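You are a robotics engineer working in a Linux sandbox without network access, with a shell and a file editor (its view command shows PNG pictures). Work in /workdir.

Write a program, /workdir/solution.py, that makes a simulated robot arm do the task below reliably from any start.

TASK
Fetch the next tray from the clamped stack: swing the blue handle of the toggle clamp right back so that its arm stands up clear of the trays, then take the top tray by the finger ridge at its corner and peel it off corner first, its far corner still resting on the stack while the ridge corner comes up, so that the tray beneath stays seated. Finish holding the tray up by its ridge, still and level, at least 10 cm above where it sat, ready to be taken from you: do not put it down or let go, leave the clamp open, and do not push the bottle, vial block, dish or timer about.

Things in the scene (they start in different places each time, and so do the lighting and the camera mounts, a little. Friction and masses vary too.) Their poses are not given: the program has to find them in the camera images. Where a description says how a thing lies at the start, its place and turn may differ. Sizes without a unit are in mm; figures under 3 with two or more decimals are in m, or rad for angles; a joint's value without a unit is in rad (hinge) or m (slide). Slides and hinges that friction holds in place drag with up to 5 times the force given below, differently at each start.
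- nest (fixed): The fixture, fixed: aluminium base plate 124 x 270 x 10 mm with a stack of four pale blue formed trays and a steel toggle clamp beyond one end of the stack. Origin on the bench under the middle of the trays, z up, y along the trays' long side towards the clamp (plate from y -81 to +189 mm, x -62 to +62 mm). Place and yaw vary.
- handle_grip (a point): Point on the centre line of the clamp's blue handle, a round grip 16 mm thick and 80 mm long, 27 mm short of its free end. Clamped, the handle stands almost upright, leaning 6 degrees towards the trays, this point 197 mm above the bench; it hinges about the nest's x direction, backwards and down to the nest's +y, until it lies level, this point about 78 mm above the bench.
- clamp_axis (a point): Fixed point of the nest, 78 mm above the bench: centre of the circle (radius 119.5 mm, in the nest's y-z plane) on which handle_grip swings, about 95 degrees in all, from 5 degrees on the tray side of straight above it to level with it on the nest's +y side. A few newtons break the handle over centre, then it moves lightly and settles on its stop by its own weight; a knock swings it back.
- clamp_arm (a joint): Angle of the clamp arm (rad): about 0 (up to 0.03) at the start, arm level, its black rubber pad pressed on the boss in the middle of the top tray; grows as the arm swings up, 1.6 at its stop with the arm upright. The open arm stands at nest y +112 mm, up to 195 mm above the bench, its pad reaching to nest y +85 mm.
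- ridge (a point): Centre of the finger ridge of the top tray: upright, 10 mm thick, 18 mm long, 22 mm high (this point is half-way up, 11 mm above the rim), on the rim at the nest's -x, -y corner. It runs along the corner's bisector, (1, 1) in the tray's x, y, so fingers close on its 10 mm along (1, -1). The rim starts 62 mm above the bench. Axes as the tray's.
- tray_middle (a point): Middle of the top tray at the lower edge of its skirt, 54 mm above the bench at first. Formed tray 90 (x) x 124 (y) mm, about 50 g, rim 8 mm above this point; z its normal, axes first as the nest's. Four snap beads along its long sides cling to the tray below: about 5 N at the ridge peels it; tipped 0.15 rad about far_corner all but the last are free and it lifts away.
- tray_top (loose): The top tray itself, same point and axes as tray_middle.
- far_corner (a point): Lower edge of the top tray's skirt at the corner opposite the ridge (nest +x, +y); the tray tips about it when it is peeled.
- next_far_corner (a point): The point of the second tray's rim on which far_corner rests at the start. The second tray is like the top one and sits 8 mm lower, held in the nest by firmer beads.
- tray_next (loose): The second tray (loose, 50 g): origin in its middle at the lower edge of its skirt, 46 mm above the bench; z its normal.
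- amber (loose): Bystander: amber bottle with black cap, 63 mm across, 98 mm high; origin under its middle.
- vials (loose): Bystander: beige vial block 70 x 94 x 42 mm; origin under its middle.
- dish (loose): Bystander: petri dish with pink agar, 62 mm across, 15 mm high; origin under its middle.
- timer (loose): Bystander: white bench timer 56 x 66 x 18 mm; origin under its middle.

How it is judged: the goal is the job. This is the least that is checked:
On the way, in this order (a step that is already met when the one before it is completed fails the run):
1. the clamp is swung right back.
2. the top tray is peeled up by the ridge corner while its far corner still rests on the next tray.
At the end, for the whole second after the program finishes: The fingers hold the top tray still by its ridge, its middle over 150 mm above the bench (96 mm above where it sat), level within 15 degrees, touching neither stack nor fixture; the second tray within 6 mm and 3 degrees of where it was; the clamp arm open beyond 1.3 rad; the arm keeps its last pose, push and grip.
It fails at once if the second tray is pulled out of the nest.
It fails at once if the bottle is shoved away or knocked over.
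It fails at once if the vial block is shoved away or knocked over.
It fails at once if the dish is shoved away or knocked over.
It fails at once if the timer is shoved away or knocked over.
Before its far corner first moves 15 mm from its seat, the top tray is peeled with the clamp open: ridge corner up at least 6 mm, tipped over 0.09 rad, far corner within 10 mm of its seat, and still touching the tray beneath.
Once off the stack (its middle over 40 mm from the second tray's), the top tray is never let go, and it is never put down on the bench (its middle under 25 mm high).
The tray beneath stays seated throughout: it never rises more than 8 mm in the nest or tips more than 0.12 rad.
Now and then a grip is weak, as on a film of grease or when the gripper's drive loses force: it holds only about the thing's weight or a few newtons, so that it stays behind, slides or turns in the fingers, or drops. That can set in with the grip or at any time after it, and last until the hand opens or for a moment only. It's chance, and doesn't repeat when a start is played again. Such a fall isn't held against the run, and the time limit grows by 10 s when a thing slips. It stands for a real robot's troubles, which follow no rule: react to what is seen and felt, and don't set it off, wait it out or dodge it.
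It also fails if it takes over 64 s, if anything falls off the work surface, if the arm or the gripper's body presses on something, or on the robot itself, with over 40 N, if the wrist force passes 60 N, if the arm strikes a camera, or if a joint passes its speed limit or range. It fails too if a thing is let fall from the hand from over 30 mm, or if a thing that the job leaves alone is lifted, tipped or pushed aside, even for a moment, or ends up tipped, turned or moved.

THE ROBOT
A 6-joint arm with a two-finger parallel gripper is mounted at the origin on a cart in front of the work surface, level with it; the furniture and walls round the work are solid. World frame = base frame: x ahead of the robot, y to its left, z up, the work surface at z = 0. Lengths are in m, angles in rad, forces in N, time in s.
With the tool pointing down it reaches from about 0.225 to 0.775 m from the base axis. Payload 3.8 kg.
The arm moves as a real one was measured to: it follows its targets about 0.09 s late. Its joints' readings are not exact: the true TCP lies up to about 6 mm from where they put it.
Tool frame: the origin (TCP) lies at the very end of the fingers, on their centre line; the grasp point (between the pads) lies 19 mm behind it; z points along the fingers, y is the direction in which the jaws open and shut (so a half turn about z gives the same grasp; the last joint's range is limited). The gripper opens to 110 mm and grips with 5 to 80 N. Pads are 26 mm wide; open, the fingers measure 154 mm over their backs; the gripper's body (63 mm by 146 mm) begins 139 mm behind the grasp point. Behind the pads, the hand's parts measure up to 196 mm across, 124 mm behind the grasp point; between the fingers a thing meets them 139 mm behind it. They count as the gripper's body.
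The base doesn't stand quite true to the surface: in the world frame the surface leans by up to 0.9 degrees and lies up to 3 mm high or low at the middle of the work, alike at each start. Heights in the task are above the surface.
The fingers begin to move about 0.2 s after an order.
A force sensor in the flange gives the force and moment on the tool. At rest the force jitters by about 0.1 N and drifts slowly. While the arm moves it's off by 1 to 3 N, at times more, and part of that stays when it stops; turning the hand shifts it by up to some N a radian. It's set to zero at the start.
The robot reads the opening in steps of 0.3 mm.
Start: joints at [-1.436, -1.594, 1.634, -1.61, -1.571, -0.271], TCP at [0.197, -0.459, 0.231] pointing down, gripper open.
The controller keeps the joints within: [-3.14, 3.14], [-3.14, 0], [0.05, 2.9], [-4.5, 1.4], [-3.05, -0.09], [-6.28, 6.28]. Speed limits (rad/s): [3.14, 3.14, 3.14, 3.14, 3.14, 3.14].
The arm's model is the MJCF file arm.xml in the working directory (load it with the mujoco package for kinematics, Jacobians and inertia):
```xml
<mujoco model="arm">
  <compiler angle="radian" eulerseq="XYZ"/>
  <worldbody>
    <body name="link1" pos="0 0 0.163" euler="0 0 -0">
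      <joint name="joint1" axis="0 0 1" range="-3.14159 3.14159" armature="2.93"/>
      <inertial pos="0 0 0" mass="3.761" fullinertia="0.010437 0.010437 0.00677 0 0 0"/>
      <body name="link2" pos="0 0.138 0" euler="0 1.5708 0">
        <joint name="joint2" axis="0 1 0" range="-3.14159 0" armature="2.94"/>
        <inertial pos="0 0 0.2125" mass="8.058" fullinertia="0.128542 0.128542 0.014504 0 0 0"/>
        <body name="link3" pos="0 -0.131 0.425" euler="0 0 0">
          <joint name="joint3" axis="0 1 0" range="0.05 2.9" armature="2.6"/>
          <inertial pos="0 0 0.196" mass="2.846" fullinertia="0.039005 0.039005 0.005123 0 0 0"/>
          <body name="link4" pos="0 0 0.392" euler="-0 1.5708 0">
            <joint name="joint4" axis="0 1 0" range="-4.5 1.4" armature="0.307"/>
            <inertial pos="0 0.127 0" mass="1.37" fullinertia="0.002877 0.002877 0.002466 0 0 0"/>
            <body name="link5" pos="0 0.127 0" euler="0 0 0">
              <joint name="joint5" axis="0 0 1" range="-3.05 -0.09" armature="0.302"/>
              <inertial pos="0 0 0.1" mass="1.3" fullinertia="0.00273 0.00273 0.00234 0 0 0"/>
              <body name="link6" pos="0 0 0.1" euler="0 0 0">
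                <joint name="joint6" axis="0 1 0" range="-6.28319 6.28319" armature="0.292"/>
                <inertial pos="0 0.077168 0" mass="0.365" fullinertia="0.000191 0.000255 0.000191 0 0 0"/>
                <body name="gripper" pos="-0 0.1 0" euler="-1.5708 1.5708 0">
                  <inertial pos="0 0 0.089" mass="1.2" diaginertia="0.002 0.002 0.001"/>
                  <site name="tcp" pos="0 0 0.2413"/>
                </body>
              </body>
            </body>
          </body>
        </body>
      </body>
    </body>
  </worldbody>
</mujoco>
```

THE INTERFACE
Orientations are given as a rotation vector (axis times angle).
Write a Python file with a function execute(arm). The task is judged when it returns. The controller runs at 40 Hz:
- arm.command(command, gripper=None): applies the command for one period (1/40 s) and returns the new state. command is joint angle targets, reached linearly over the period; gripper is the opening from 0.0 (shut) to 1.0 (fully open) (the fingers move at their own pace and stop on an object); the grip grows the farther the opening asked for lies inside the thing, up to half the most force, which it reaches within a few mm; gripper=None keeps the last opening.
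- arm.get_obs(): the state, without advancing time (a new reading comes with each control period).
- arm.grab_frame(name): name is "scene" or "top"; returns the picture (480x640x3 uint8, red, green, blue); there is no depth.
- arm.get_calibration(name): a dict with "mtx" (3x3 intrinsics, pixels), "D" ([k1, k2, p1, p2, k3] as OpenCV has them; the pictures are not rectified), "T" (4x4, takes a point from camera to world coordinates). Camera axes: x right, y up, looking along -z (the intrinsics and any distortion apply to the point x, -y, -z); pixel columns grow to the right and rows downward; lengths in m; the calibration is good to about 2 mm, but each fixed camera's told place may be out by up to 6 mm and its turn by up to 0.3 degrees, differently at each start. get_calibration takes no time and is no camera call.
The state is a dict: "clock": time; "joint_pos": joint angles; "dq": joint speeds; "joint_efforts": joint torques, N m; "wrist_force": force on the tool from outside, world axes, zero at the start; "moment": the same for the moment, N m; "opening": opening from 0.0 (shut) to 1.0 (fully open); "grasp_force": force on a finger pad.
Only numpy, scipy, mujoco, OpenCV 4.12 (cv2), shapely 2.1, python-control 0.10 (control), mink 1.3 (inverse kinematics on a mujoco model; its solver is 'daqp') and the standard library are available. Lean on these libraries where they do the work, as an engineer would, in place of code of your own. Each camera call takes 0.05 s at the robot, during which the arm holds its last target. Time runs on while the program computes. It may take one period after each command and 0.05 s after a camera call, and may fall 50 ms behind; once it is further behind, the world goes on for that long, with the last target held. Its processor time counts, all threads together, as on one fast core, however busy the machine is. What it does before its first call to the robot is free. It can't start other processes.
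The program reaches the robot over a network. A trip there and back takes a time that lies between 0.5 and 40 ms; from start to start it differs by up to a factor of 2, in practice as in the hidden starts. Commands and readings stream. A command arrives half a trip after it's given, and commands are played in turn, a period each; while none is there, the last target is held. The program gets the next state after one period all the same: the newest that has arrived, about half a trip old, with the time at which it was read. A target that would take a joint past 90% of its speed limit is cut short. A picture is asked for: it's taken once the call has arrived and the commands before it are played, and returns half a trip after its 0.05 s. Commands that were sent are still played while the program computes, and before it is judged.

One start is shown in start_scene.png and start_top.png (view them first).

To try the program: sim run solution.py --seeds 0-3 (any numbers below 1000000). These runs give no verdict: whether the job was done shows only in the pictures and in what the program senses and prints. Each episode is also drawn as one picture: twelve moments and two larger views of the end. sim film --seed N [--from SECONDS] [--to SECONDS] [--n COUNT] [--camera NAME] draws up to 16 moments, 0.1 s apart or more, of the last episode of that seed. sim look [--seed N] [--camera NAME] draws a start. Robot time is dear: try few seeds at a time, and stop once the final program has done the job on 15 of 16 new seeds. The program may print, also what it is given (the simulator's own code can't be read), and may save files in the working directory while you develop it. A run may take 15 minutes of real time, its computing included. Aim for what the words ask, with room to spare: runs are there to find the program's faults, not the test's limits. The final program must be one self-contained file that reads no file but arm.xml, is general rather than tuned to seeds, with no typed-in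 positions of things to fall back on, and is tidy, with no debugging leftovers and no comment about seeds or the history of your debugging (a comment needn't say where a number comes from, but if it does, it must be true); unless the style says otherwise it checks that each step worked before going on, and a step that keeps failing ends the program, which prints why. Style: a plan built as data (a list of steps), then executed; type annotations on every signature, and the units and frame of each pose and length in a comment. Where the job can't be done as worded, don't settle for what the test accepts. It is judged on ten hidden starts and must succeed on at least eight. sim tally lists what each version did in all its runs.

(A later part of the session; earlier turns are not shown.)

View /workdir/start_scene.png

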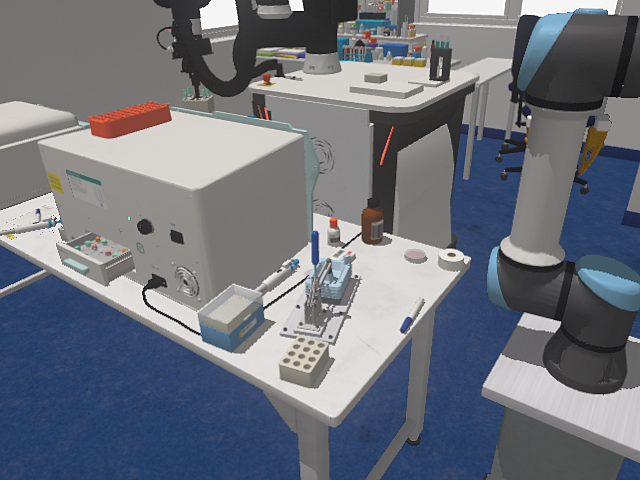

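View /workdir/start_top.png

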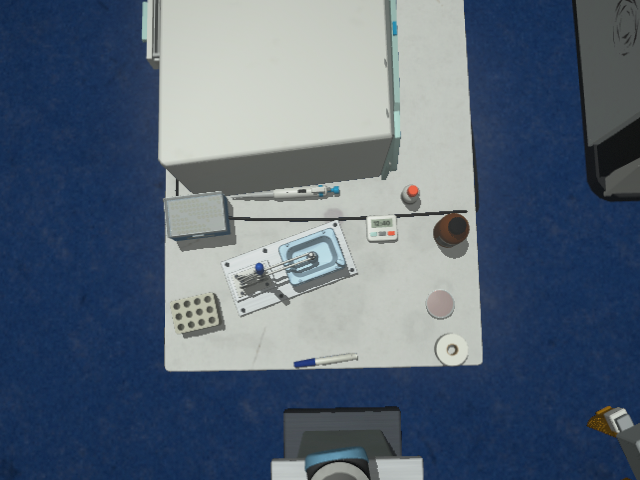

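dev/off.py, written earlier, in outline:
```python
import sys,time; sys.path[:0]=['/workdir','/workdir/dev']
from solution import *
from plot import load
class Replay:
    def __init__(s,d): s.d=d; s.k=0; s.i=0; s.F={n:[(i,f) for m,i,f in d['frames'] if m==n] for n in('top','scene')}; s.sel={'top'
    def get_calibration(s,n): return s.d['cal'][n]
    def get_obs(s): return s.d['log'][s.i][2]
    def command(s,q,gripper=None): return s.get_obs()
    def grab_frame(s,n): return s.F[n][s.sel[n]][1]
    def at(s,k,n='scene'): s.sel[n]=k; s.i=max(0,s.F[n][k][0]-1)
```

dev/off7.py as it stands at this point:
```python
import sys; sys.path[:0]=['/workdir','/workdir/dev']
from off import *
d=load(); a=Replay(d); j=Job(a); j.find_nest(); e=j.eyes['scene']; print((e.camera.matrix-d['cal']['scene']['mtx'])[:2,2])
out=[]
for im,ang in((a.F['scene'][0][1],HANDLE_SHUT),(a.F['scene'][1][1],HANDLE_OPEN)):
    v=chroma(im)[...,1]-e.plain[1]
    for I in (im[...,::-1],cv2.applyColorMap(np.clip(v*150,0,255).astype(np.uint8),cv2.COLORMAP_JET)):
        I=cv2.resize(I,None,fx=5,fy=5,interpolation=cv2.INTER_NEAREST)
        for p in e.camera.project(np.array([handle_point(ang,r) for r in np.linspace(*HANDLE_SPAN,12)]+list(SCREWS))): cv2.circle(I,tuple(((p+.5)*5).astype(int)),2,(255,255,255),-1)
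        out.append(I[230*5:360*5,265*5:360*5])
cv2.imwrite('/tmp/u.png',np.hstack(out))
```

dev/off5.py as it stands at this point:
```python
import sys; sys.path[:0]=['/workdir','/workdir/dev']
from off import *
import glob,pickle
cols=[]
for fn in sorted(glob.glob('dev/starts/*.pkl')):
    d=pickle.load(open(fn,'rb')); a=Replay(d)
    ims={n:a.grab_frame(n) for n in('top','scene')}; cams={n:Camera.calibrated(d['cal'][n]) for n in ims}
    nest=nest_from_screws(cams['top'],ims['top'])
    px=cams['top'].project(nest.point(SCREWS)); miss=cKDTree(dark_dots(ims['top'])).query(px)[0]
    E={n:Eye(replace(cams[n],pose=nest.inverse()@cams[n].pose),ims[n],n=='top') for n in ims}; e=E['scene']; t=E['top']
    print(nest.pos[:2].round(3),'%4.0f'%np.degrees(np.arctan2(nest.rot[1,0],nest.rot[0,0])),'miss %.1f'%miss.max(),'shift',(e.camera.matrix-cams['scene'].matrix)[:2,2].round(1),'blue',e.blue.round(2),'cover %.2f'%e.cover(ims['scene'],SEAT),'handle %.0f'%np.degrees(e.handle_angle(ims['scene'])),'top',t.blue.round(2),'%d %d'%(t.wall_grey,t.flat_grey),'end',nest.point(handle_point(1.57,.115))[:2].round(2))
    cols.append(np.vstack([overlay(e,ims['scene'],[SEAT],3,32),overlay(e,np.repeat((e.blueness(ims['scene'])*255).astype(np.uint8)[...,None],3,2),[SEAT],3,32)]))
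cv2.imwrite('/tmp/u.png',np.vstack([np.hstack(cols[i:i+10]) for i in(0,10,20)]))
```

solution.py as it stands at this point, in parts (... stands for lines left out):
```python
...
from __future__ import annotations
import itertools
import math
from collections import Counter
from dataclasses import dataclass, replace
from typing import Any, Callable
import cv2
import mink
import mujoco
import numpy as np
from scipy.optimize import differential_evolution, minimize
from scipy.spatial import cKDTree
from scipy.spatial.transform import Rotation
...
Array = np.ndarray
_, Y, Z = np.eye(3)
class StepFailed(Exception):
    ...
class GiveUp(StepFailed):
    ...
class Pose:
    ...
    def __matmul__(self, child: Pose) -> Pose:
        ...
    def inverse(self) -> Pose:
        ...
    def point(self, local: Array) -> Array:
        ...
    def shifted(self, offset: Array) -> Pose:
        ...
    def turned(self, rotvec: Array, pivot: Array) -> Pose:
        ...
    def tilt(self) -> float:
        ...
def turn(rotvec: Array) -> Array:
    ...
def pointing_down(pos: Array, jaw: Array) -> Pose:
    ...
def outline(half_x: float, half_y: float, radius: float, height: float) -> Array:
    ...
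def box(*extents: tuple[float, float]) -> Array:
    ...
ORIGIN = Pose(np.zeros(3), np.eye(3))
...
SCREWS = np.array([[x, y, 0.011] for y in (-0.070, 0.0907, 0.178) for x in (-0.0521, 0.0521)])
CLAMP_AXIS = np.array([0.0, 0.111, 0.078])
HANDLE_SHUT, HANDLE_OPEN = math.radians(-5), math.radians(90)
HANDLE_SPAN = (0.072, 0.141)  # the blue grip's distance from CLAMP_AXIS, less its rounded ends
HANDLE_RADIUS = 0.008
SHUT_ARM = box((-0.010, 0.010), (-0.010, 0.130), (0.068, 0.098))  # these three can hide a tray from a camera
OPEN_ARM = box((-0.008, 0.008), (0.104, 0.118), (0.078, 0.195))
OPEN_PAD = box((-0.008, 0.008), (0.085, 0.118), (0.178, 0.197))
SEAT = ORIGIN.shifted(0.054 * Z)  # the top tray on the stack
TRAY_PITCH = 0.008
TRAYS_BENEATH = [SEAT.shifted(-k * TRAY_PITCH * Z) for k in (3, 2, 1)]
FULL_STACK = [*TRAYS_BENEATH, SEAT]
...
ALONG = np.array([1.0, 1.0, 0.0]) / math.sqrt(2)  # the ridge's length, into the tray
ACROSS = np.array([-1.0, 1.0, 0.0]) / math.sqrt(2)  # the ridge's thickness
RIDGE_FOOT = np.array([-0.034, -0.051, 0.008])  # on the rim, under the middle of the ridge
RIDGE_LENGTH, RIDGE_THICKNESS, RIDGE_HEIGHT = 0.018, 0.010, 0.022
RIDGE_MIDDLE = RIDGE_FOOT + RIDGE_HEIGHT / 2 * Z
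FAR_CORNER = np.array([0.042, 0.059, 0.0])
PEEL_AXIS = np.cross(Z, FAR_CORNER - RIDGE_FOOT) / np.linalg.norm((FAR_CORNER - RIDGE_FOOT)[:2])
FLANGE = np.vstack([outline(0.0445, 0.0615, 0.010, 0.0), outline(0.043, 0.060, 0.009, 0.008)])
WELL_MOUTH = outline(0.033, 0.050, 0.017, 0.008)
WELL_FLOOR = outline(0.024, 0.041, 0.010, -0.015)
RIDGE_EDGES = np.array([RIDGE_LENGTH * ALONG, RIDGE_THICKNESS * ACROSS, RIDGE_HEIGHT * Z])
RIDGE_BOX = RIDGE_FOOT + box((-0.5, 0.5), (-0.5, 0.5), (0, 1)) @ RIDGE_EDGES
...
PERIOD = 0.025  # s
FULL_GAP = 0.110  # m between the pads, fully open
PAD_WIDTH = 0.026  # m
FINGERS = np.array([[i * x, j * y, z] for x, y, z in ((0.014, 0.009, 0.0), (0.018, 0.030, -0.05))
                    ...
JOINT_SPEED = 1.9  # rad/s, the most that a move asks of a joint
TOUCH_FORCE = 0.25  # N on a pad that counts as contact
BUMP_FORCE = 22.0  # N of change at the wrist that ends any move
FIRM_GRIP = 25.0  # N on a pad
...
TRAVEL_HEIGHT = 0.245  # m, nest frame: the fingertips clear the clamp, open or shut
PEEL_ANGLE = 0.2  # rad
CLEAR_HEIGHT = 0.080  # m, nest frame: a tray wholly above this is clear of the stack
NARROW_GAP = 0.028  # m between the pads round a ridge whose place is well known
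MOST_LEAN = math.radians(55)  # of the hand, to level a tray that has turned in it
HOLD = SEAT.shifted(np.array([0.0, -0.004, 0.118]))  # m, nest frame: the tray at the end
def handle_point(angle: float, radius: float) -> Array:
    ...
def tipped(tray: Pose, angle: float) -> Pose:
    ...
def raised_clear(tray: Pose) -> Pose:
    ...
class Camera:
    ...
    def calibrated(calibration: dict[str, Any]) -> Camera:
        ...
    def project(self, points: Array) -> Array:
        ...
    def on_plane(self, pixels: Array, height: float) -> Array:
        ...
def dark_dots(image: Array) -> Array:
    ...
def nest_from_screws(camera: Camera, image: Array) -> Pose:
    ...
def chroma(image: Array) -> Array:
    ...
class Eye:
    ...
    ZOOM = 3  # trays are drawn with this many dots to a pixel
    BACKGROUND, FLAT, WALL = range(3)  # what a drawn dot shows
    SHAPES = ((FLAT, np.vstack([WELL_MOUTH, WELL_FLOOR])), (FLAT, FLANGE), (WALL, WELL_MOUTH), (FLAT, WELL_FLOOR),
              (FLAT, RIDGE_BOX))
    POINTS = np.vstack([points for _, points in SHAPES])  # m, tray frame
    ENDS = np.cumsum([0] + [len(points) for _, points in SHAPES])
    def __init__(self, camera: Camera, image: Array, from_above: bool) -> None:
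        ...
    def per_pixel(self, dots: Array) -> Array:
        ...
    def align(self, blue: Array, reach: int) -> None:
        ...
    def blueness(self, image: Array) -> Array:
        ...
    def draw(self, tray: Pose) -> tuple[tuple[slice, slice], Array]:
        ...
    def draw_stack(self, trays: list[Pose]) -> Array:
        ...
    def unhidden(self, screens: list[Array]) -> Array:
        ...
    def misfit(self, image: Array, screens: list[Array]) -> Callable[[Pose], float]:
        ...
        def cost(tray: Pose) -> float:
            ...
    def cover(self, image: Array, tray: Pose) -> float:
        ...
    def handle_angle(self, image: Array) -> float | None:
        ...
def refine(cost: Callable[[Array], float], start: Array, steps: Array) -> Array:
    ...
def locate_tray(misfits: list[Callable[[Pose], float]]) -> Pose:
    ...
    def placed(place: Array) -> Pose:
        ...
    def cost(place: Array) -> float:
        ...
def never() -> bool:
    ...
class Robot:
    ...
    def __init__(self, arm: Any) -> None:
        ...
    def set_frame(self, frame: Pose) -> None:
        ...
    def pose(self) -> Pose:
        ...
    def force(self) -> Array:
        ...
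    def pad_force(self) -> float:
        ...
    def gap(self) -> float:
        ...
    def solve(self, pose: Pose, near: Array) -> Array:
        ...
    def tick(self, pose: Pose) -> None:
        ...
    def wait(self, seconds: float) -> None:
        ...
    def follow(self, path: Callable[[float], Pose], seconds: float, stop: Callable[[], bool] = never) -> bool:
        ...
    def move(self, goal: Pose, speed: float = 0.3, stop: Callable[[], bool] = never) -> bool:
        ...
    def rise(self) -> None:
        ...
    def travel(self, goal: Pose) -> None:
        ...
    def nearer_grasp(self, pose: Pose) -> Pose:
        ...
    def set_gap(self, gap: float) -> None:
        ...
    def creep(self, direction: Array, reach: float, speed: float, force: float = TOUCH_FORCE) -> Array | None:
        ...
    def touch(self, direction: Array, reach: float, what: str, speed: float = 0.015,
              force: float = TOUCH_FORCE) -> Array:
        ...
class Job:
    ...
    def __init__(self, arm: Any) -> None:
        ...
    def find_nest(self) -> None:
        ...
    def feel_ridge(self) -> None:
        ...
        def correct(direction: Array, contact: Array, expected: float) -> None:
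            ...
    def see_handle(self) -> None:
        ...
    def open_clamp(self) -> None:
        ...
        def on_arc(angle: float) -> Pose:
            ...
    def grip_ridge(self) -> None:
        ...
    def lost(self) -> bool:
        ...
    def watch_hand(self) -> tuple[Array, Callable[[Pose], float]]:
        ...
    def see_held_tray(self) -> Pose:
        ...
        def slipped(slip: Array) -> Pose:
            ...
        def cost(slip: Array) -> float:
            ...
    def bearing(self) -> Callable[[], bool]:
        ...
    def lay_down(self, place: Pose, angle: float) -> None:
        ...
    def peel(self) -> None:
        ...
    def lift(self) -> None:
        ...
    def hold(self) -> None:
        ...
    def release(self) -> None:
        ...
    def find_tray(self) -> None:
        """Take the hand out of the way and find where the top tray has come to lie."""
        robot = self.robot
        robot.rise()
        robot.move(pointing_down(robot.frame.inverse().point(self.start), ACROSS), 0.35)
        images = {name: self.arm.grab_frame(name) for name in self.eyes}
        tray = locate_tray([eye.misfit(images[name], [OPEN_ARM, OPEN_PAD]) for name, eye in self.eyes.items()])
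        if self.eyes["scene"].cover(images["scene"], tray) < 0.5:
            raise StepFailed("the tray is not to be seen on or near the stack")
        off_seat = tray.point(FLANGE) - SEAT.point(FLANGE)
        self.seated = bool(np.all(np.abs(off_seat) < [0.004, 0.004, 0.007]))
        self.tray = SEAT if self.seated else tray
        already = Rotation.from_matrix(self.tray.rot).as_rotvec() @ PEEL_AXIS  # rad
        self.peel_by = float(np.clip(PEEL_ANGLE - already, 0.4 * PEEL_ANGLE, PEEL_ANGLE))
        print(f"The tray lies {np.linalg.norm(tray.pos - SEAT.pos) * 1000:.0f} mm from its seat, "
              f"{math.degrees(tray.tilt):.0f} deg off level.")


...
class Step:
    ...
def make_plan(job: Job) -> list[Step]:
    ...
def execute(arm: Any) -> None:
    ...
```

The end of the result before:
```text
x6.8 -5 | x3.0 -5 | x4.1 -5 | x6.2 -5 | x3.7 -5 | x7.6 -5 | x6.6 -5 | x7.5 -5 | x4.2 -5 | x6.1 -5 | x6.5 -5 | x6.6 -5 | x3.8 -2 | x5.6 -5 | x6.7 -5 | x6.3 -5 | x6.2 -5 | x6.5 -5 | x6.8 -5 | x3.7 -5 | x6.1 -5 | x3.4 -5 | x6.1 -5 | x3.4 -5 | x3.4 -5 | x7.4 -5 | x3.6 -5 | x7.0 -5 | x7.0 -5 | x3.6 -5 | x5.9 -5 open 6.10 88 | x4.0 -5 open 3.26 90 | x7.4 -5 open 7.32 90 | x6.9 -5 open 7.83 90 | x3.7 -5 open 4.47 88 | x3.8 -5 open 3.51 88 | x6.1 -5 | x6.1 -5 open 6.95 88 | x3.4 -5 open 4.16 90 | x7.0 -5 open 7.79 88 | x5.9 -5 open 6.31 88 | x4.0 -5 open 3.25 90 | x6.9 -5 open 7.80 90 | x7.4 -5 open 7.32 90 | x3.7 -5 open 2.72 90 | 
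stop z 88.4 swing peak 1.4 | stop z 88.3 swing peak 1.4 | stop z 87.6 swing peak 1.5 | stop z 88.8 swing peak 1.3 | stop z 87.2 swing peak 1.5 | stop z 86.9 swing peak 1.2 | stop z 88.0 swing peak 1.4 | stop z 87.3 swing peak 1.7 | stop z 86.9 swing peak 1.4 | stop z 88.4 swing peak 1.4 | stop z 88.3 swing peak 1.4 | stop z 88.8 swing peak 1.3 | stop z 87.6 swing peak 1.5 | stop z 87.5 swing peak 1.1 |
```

```bash
cd /workdir && md5sum solution.py && for s in 105 200-203 204-207; do sim run solution.py --seeds $s | grep -v -e ': done' -e 'printed:'; done
```

```text
a24f9191c1f8130f34692a24b54cb140  solution.py
seed 105: ran (29.31 s, 0.11 s of it while the program computed)
  peaks (forces smoothed over 0.04 s; joint_speed as a share of its limit): {'wrist_N': 8.42, 'joint_speed': 0.58}
    The tray is tipped by 0.19 rad, gripped with 40 N.
    The tray is 119 mm above its seat, 1 deg off level, gripped with 40 N.
seed 105 drawn, picture: /workdir/pics/film_63_105.png
1 run
seed 200: ran (30.52 s, 0.12 s of it while the program computed)
  peaks (forces smoothed over 0.04 s; joint_speed as a share of its limit): {'wrist_N': 5.53, 'joint_speed': 0.56}
    The tray is tipped by 0.18 rad, gripped with 40 N.
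    The tray is 120 mm above its seat, 1 deg off level, gripped with 40 N.
seed 201: ran (29.81 s, 0.12 s of it while the program computed)
  peaks (forces smoothed over 0.04 s; joint_speed as a share of its limit): {'wrist_N': 9.42, 'joint_speed': 0.58}
    The tray is tipped by 0.19 rad, gripped with 40 N.
    The tray is 120 mm above its seat, 1 deg off level, gripped with 40 N.
seed 202: ran (30.29 s, 0.11 s of it while the program computed)
  peaks (forces smoothed over 0.04 s; joint_speed as a share of its limit): {'wrist_N': 8.88, 'joint_speed': 0.56}
    The tray is tipped by 0.20 rad, gripped with 40 N.
    The tray is 119 mm above its seat, 0 deg off level, gripped with 40 N.
seed 203: ran (29.35 s, 0.12 s of it while the program computed)
  peaks (forces smoothed over 0.04 s; joint_speed as a share of its limit): {'wrist_N': 8.78, 'joint_speed': 0.59}
    The tray is tipped by 0.18 rad, gripped with 40 N.
    The tray is 119 mm above its seat, 1 deg off level, gripped with 40 N.
seed 200 drawn, picture: /workdir/pics/film_67_200.png
seed 201 drawn, picture: /workdir/pics/film_67_201.png
seed 202 drawn, picture: /workdir/pics/film_67_202.png
seed 203 drawn, picture: /workdir/pics/film_67_203.png
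4 run
seed 204: ran (30.36 s, 0.12 s of it while the program computed)
  peaks (forces smoothed over 0.04 s; joint_speed as a share of its limit): {'wrist_N': 7.39, 'joint_speed': 0.58}
    The tray is tipped by 0.19 rad, gripped with 40 N.
    The tray is 118 mm above its seat, 0 deg off level, gripped with 40 N.
seed 205: ran (29.91 s, 0.12 s of it while the program computed)
  peaks (forces smoothed over 0.04 s; joint_speed as a share of its limit): {'wrist_N': 9.0, 'joint_speed': 0.57}
    The tray is tipped by 0.19 rad, gripped with 40 N.
    The tray is 119 mm above its seat, 0 deg off level, gripped with 40 N.
seed 206: ran (30.25 s, 0.12 s of it while the program computed)
  peaks (forces smoothed over 0.04 s; joint_speed as a share of its limit): {'wrist_N': 6.81, 'joint_speed': 0.59}
    The tray is tipped by 0.20 rad, gripped with 40 N.
    The tray is 120 mm above its seat, 0 deg off level, gripped with 40 N.
seed 207: ran (30.3 s, 0.12 s of it while the program computed)
  peaks (forces smoothed over 0.04 s; joint_speed as a share of its limit): {'wrist_N': 6.66, 'joint_speed': 0.58}
    The tray is tipped by 0.20 rad, gripped with 40 N.
    The tray is 119 mm above its seat, 1 deg off level, gripped with 40 N.
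seed 204 drawn, picture: /workdir/pics/film_71_204.png
seed 205 drawn, picture: /workdir/pics/film_71_205.png
seed 206 drawn, picture: /workdir/pics/film_71_206.png
seed 207 drawn, picture: /workdir/pics/film_71_207.png
4 run
```

```bash
cd /workdir && for s in 208-211 212-215; do sim run solution.py --seeds $s | grep -v -e ': done' -e 'printed:'; done; sim tally; python - <<'E'
import cv2,glob,numpy as np
ims=[]
for s in range(200,216):
    f=glob.glob(f'pics/film_*_{s}.png')[-1]; im=cv2.imread(f)[675:,600:]
    c=cv2.resize(im[130:400,190:450],None,fx=1.75,fy=1.3*1.346,interpolation=cv2.INTER_CUBIC); cv2.putText(c,str(s),(5,25),0,.8,(0,255,255),2); ims.append(c)
cv2.imwrite('/tmp/u.png',np.vstack([np.hstack(ims[i:i+4]) for i in range(0,16,4)]))
E
```

View /tmp/u.png

```text
seed 208: ran (30.18 s, 0.13 s of it while the program computed)
  peaks (forces smoothed over 0.04 s; joint_speed as a share of its limit): {'wrist_N': 7.55, 'joint_speed': 0.58}
    The tray is tipped by 0.18 rad, gripped with 40 N.
    The tray is 120 mm above its seat, 2 deg off level, gripped with 40 N.
seed 209: ran (30.47 s, 0.12 s of it while the program computed)
  peaks (forces smoothed over 0.04 s; joint_speed as a share of its limit): {'wrist_N': 5.6, 'joint_speed': 0.58}
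    The tray is tipped by 0.19 rad, gripped with 40 N.
    The tray is 119 mm above its seat, 1 deg off level, gripped with 40 N.
seed 210: ran (30.95 s, 0.12 s of it while the program computed)
  peaks (forces smoothed over 0.04 s; joint_speed as a share of its limit): {'wrist_N': 5.41, 'joint_speed': 0.58}
    The tray is tipped by 0.20 rad, gripped with 40 N.
    The tray is 119 mm above its seat, 1 deg off level, gripped with 40 N.
seed 211: ran (40.34 s, 1.68 s of it while the program computed)
  peaks (forces smoothed over 0.04 s; joint_speed as a share of its limit): {'wrist_N': 23.38, 'joint_speed': 0.58}
     23.9 s  grip the ridge: FAILED, the grip is only 4 N
    The tray lies 16 mm from its seat, 23 deg off level.
     31.6 s  grip the ridge: FAILED, a finger came down on the ridge or on something beside it
    The tray lies 17 mm from its seat, 24 deg off level.
     39.0 s  grip the ridge: FAILED, a finger came down on the ridge or on something beside it
    Giving up: could not grip the ridge, as a finger came down on the ridge or on something beside it.
seed 208 drawn, picture: /workdir/pics/film_75_208.png
seed 209 drawn, picture: /workdir/pics/film_75_209.png
seed 210 drawn, picture: /workdir/pics/film_75_210.png
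seed 211 drawn, picture: /workdir/pics/film_75_211.png
4 run
seed 212: ran (30.48 s, 0.12 s of it while the program computed)
  peaks (forces smoothed over 0.04 s; joint_speed as a share of its limit): {'wrist_N': 6.35, 'joint_speed': 0.57}
    The tray is tipped by 0.19 rad, gripped with 40 N.
    The tray is 119 mm above its seat, 1 deg off level, gripped with 40 N.
seed 213: ran (29.79 s, 0.12 s of it while the program computed)
  peaks (forces smoothed over 0.04 s; joint_speed as a share of its limit): {'wrist_N': 8.68, 'joint_speed': 0.58}
    The tray is tipped by 0.19 rad, gripped with 40 N.
    The tray is 119 mm above its seat, 1 deg off level, gripped with 40 N.
seed 214: ran (30.35 s, 0.12 s of it while the program computed)
  peaks (forces smoothed over 0.04 s; joint_speed as a share of its limit): {'wrist_N': 6.87, 'joint_speed': 0.59}
    The tray is tipped by 0.17 rad, gripped with 40 N.
    The tray is 118 mm above its seat, 0 deg off level, gripped with 40 N.
seed 215: ran (29.85 s, 0.12 s of it while the program computed)
  peaks (forces smoothed over 0.04 s; joint_speed as a share of its limit): {'wrist_N': 7.65, 'joint_speed': 0.58}
    The tray is tipped by 0.19 rad, gripped with 40 N.
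    The tray is 119 mm above its seat, 1 deg off level, gripped with 40 N.
seed 212 drawn, picture: /workdir/pics/film_79_212.png
seed 213 drawn, picture: /workdir/pics/film_79_213.png
seed 214 drawn, picture: /workdir/pics/film_79_214.png
seed 215 drawn, picture: /workdir/pics/film_79_215.png
4 run
version 1, dev/probe.py: 2 runs, on seeds 0-1; peak wrist force 0 N, highest fall 0 mm, largest shift of a thing to be left alone 0 mm
version 2, dev/e1.py: 1 runs, on seeds 0; peak wrist force 8 N, highest fall 0 mm, largest shift of a thing to be left alone 0 mm
version 3, dev/e2.py: 2 runs, on seeds 1; peak wrist force 10 N, highest fall 0 mm, largest shift of a thing to be left alone 1 mm
version 4, dev/run.py: 4 runs, on seeds 2-5; peak wrist force 9 N, highest fall 0 mm, largest shift of a thing to be left alone 0 mm
version 5, dev/inject.py: 4 runs, on seeds 2-5; peak wrist force 9 N, highest fall 40 mm, largest shift of a thing to be left alone 0 mm
version 6, dev/inject.py: 3 runs, on seeds 6,8-9; peak wrist force 9 N, highest fall 66 mm, largest shift of a thing to be left alone 0 mm
version 7, dev/probe2.py: 30 runs, on seeds 10-39; peak wrist force 0 N, highest fall 0 mm, largest shift of a thing to be left alone 0 mm
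version 8, dev/inject.py: 3 runs, on seeds 9,31,38; peak wrist force 12 N, highest fall 10 mm, largest shift of a thing to be left alone 0 mm
version 9, solution.py: 12 runs, on seeds 100-111; peak wrist force 11 N, highest fall 0 mm, largest shift of a thing to be left alone 0 mm
version 10, dev/run.py: 1 runs, on seeds 105; peak wrist force 8 N, highest fall 0 mm, largest shift of a thing to be left alone 0 mm
version 11, solution.py as it stands: 17 runs, on seeds 105,200-215; peak wrist force 23 N, highest fall 0 mm, largest shift of a thing to be left alone 1 mm
```

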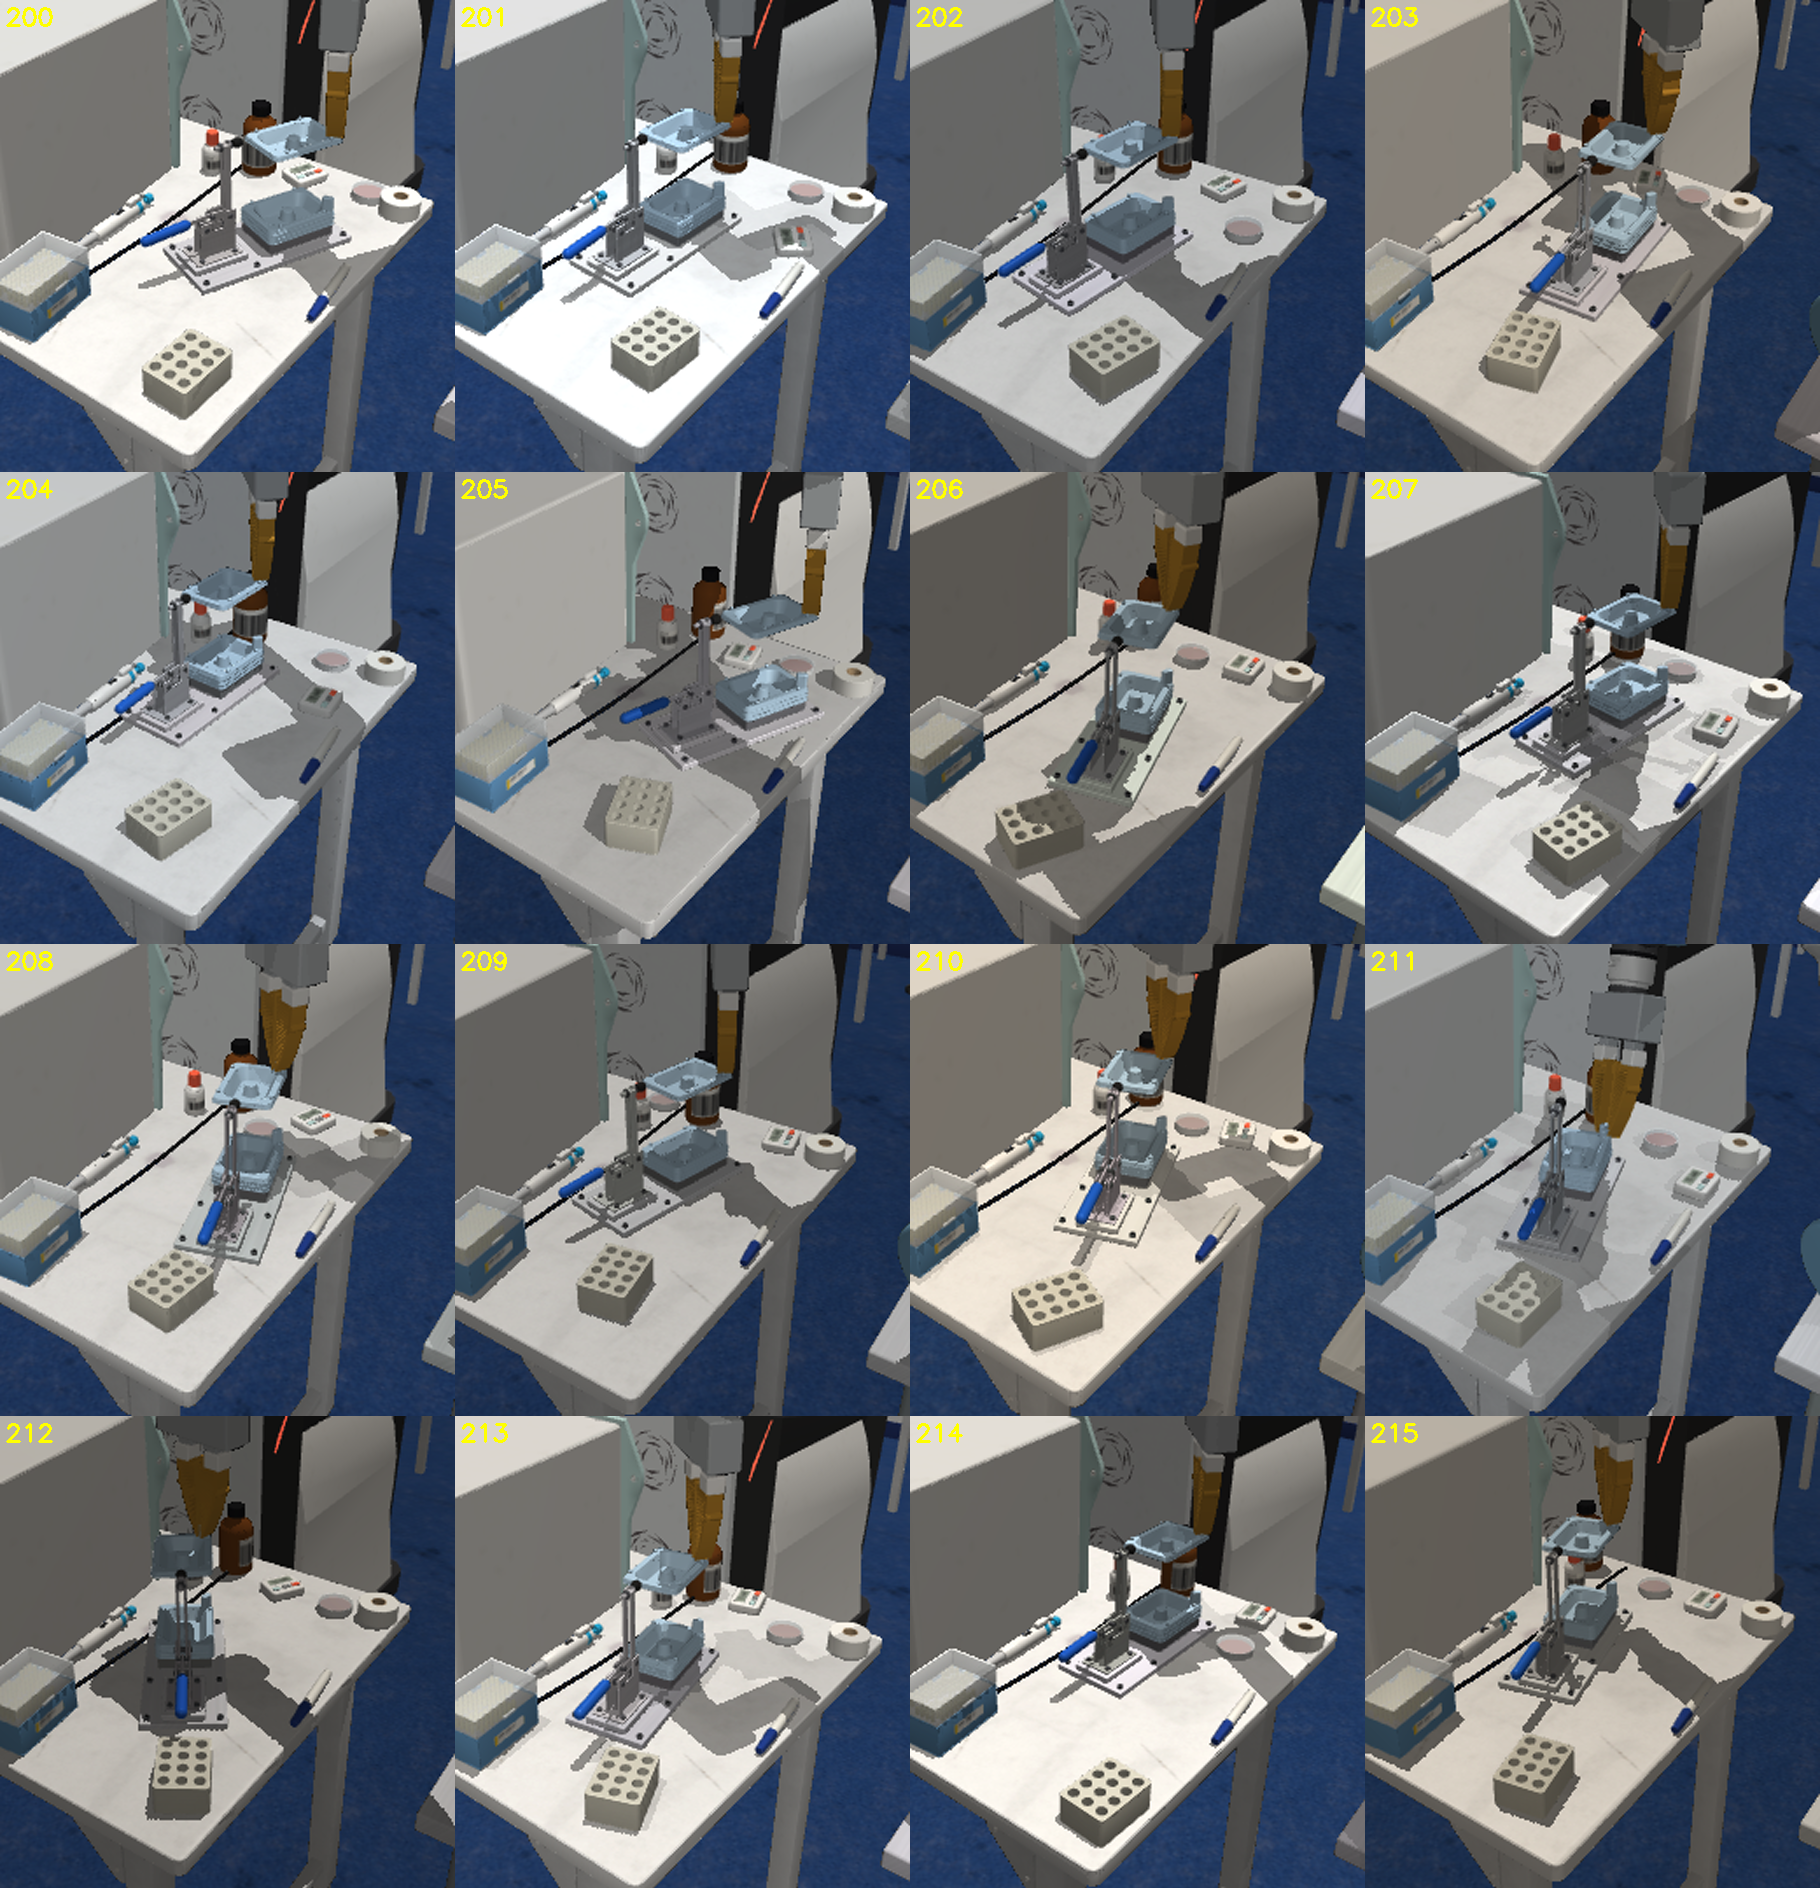

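```bash
cd /workdir && sim film --seed 211 --from 27 --to 27.2 --n 1 --camera top; sim film --seed 211 --from 27 --to 27.2 --n 1 --camera scene; sim look --seed 211 --camera top;  sim look --seed 211 --camera scene
cat > dev/off8.py <<'E'
import sys; sys.path[:0]=['/workdir','/workdir/dev']
from off import *
import glob,pickle
for fn in sorted(glob.glob('dev/starts/*.pkl')):
    d=pickle.load(open(fn,'rb')); a=Replay(d)
    ims={n:a.grab_frame(n) for n in('top','scene')}; cams={n:Camera.calibrated(d['cal'][n]) for n in ims}
    nest=nest_from_screws(cams['top'],ims['top'])
    E={n:Eye(replace(cams[n],pose=nest.inverse()@cams[n].pose),ims[n],n=='top') for n in ims}
    M=[e.misfit(ims[n],[SHUT_ARM]) for n,e in E.items()]; p=locate_tray(M)
    off=np.abs(p.point(FLANGE)-SEAT.point(FLANGE)).max(0)*1e3
    print('yaw %4.0f'%np.degrees(np.arctan2(nest.rot[1,0],nest.rot[0,0])),'flatblue %.1f'%E['top'].flat_blueness,'off',off.round(0),'tilt %.0f'%np.degrees(p.tilt),'gain over seat',[round(m(SEAT)-m(p)) for m in M])
E
python dev/off8.py
```

```text
picture: /workdir/pics/part_1_211.png
picture: /workdir/pics/part_2_211.png
picture: /workdir/pics/look_19.png
picture: /workdir/pics/look_20.png
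yaw  -15 flatblue 1.0 off [ 2.  5. 25.] tilt 13 gain over seat [103, -11]
yaw  -22 flatblue 0.2 off [0. 1. 3.] tilt 3 gain over seat [10, 2]
yaw   -6 flatblue 1.0 off [1. 1. 3.] tilt 2 gain over seat [20, 4]
yaw   -8 flatblue 1.0 off [1. 1. 5.] tilt 1 gain over seat [9, 1]
yaw   -9 flatblue 1.0 off [1. 1. 4.] tilt 3 gain over seat [28, 0]
yaw  -20 flatblue 0.0 off [1. 2. 3.] tilt 1 gain over seat [23, 9]
yaw    8 flatblue 0.3 off [1. 1. 3.] tilt 1 gain over seat [7, 4]
yaw    7 flatblue 1.0 off [1. 1. 8.] tilt 3 gain over seat [12, 10]
yaw   -1 flatblue 1.0 off [1. 1. 9.] tilt 4 gain over seat [19, 6]
yaw   15 flatblue 1.0 off [ 8.  3. 23.] tilt 20 gain over seat [125, -31]
yaw  -12 flatblue 1.0 off [1. 1. 2.] tilt 1 gain over seat [13, 3]
yaw  -26 flatblue 1.0 off [1. 1. 3.] tilt 2 gain over seat [24, 4]
yaw   24 flatblue 0.0 off [1. 0. 2.] tilt 1 gain over seat [13, 2]
yaw  -23 flatblue 1.0 off [ 1.  2. 25.] tilt 12 gain over seat [49, -7]
yaw   10 flatblue 0.0 off [1. 0. 5.] tilt 2 gain over seat [10, 6]
yaw   19 flatblue 1.0 off [ 5.  2. 20.] tilt 18 gain over seat [132, -65]
yaw   26 flatblue 1.0 off [ 2.  0. 24.] tilt 4 gain over seat [36, -12]
yaw    6 flatblue 1.0 off [1. 0. 1.] tilt 0 gain over seat [11, 1]
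yaw   10 flatblue 1.0 off [0. 0. 5.] tilt 2 gain over seat [15, 6]
yaw  -12 flatblue 0.5 off [1. 1. 4.] tilt 2 gain over seat [7, 2]
yaw   -2 flatblue 1.0 off [1. 2. 6.] tilt 4 gain over seat [24, -5]
yaw    7 flatblue 0.3 off [1. 1. 3.] tilt 1 gain over seat [7, 5]
yaw   -2 flatblue 0.0 off [2. 1. 4.] tilt 1 gain over seat [14, 4]
yaw    6 flatblue 0.5 off [1. 1. 3.] tilt 2 gain over seat [19, -2]
yaw   -6 flatblue 0.6 off [0. 1. 3.] tilt 1 gain over seat [5, 4]
yaw   -3 flatblue 1.0 off [1. 1. 6.] tilt 3 gain over seat [12, 0]
yaw   16 flatblue 0.4 off [0. 0. 5.] tilt 1 gain over seat [8, 5]
yaw  -24 flatblue 0.5 off [0. 0. 4.] tilt 1 gain over seat [6, 3]
yaw   10 flatblue 0.6 off [1. 1. 9.] tilt 4 gain over seat [8, 8]
yaw    8 flatblue 0.4 off [1. 1. 4.] tilt 2 gain over seat [27, 5]
```

```bash
cd /workdir && python -c "
import cv2,numpy as np
a=cv2.imread('pics/part_1_211.png');b=cv2.imread('pics/look_19.png');c=cv2.imread('pics/look_20.png');print(a.shape)
a=cv2.resize(a,(640,480))
z=lambda i,s:cv2.resize(i[s],None,fx=5,fy=5,interpolation=cv2.INTER_CUBIC)
cv2.imwrite('/tmp/u.png',np.hstack([z(a,np.s_[190:320,260:390]),z(b,np.s_[190:320,260:390]),z(c,np.s_[200:330,280:400])]))"
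```

View /tmp/u.png

```text
(450, 1200, 3)
```

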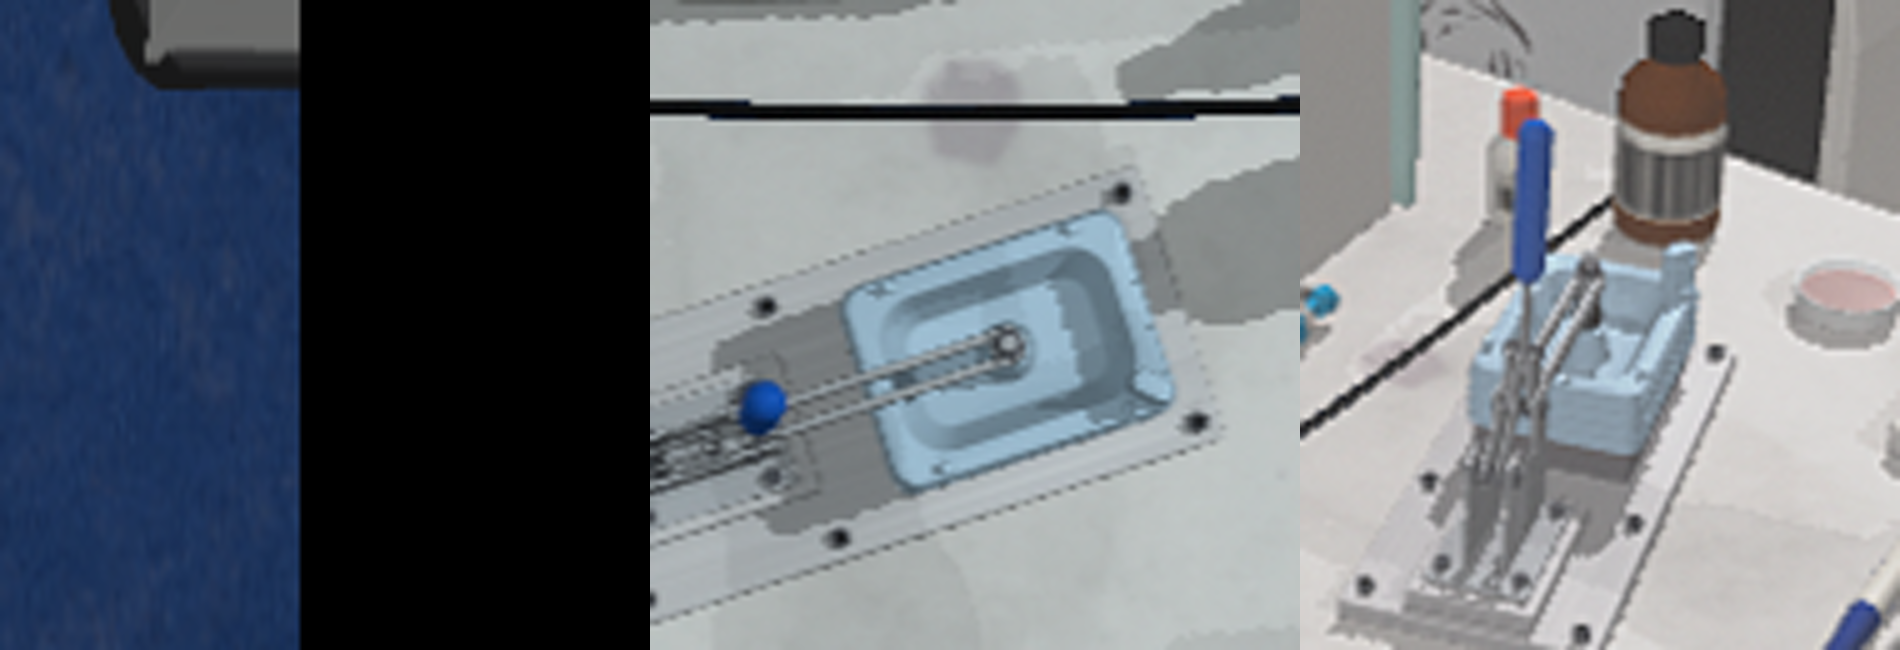

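```bash
cd /workdir && python - <<'E'
s=open('solution.py').read()
a='''        tray = locate_tray([eye.misfit(images[name], [OPEN_ARM, OPEN_PAD]) for name, eye in self.eyes.items()])
'''
b='''        misfits = {name: eye.misfit(images[name], [OPEN_ARM, OPEN_PAD]) for name, eye in self.eyes.items()}
        tray = locate_tray(list(misfits.values()))
        if misfits["scene"](SEAT) <= misfits["scene"](tray):  # from above, a shadow in the well can look like a tilt
            tray = SEAT
'''
assert s.count(a)==1; open('/tmp/patched.py','w').write(s.replace(a,b))
E
diff -u --label solution.py --label solution.py solution.py /tmp/patched.py > dev/shadow_fix.diff
cat > dev/off9.py <<'E'
import sys; sys.path[:0]=['/workdir','/workdir/dev']
from off import *
import glob,pickle
for fn in sorted(glob.glob('dev/logs/inj*.pkl')):
    d=pickle.load(open(fn,'rb')); a=Replay(d)
    if not d['log'] or len(a.F['top'])<2: continue
    j=Job(a); j.find_nest(); i,ft=a.F['top'][1]; ims=dict(top=ft,scene=[f for k,f in a.F['scene'] if k==i][-1])
    M={n:e.misfit(ims[n],[OPEN_ARM,OPEN_PAD]) for n,e in j.eyes.items()}; p=locate_tray(list(M.values()))
    print(fn[-17:],'off %.0f mm, tilt %.0f'%(np.linalg.norm(p.pos-SEAT.pos)*1e3,np.degrees(p.tilt)),'side-view gain over seat',round(M['scene'](SEAT)-M['scene'](p)))
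E
python dev/off9.py; rm -rf __pycache__; md5sum solution.py; sim tally | tail -1; grep -n -i -e seed -e dbg -e 'open(' solution.py; wc -l solution.py
```

```text
1799218568.95.pkl off 7 mm, tilt 9 side-view gain over seat 67
1799218569.25.pkl off 22 mm, tilt 5 side-view gain over seat 208
1799218578.19.pkl off 2 mm, tilt 1 side-view gain over seat 5
1799218885.38.pkl off 47 mm, tilt 2 side-view gain over seat 498
1799219136.24.pkl off 10 mm, tilt 8 side-view gain over seat 74
1799219184.96.pkl off 7 mm, tilt 9 side-view gain over seat 59
1799219239.54.pkl off 4 mm, tilt 4 side-view gain over seat 4
a24f9191c1f8130f34692a24b54cb140  solution.py
version 11, solution.py as it stands: 17 runs, on seeds 105,200-215; peak wrist force 23 N, highest fall 0 mm, largest shift of a thing to be left alone 1 mm
790 solution.py
```

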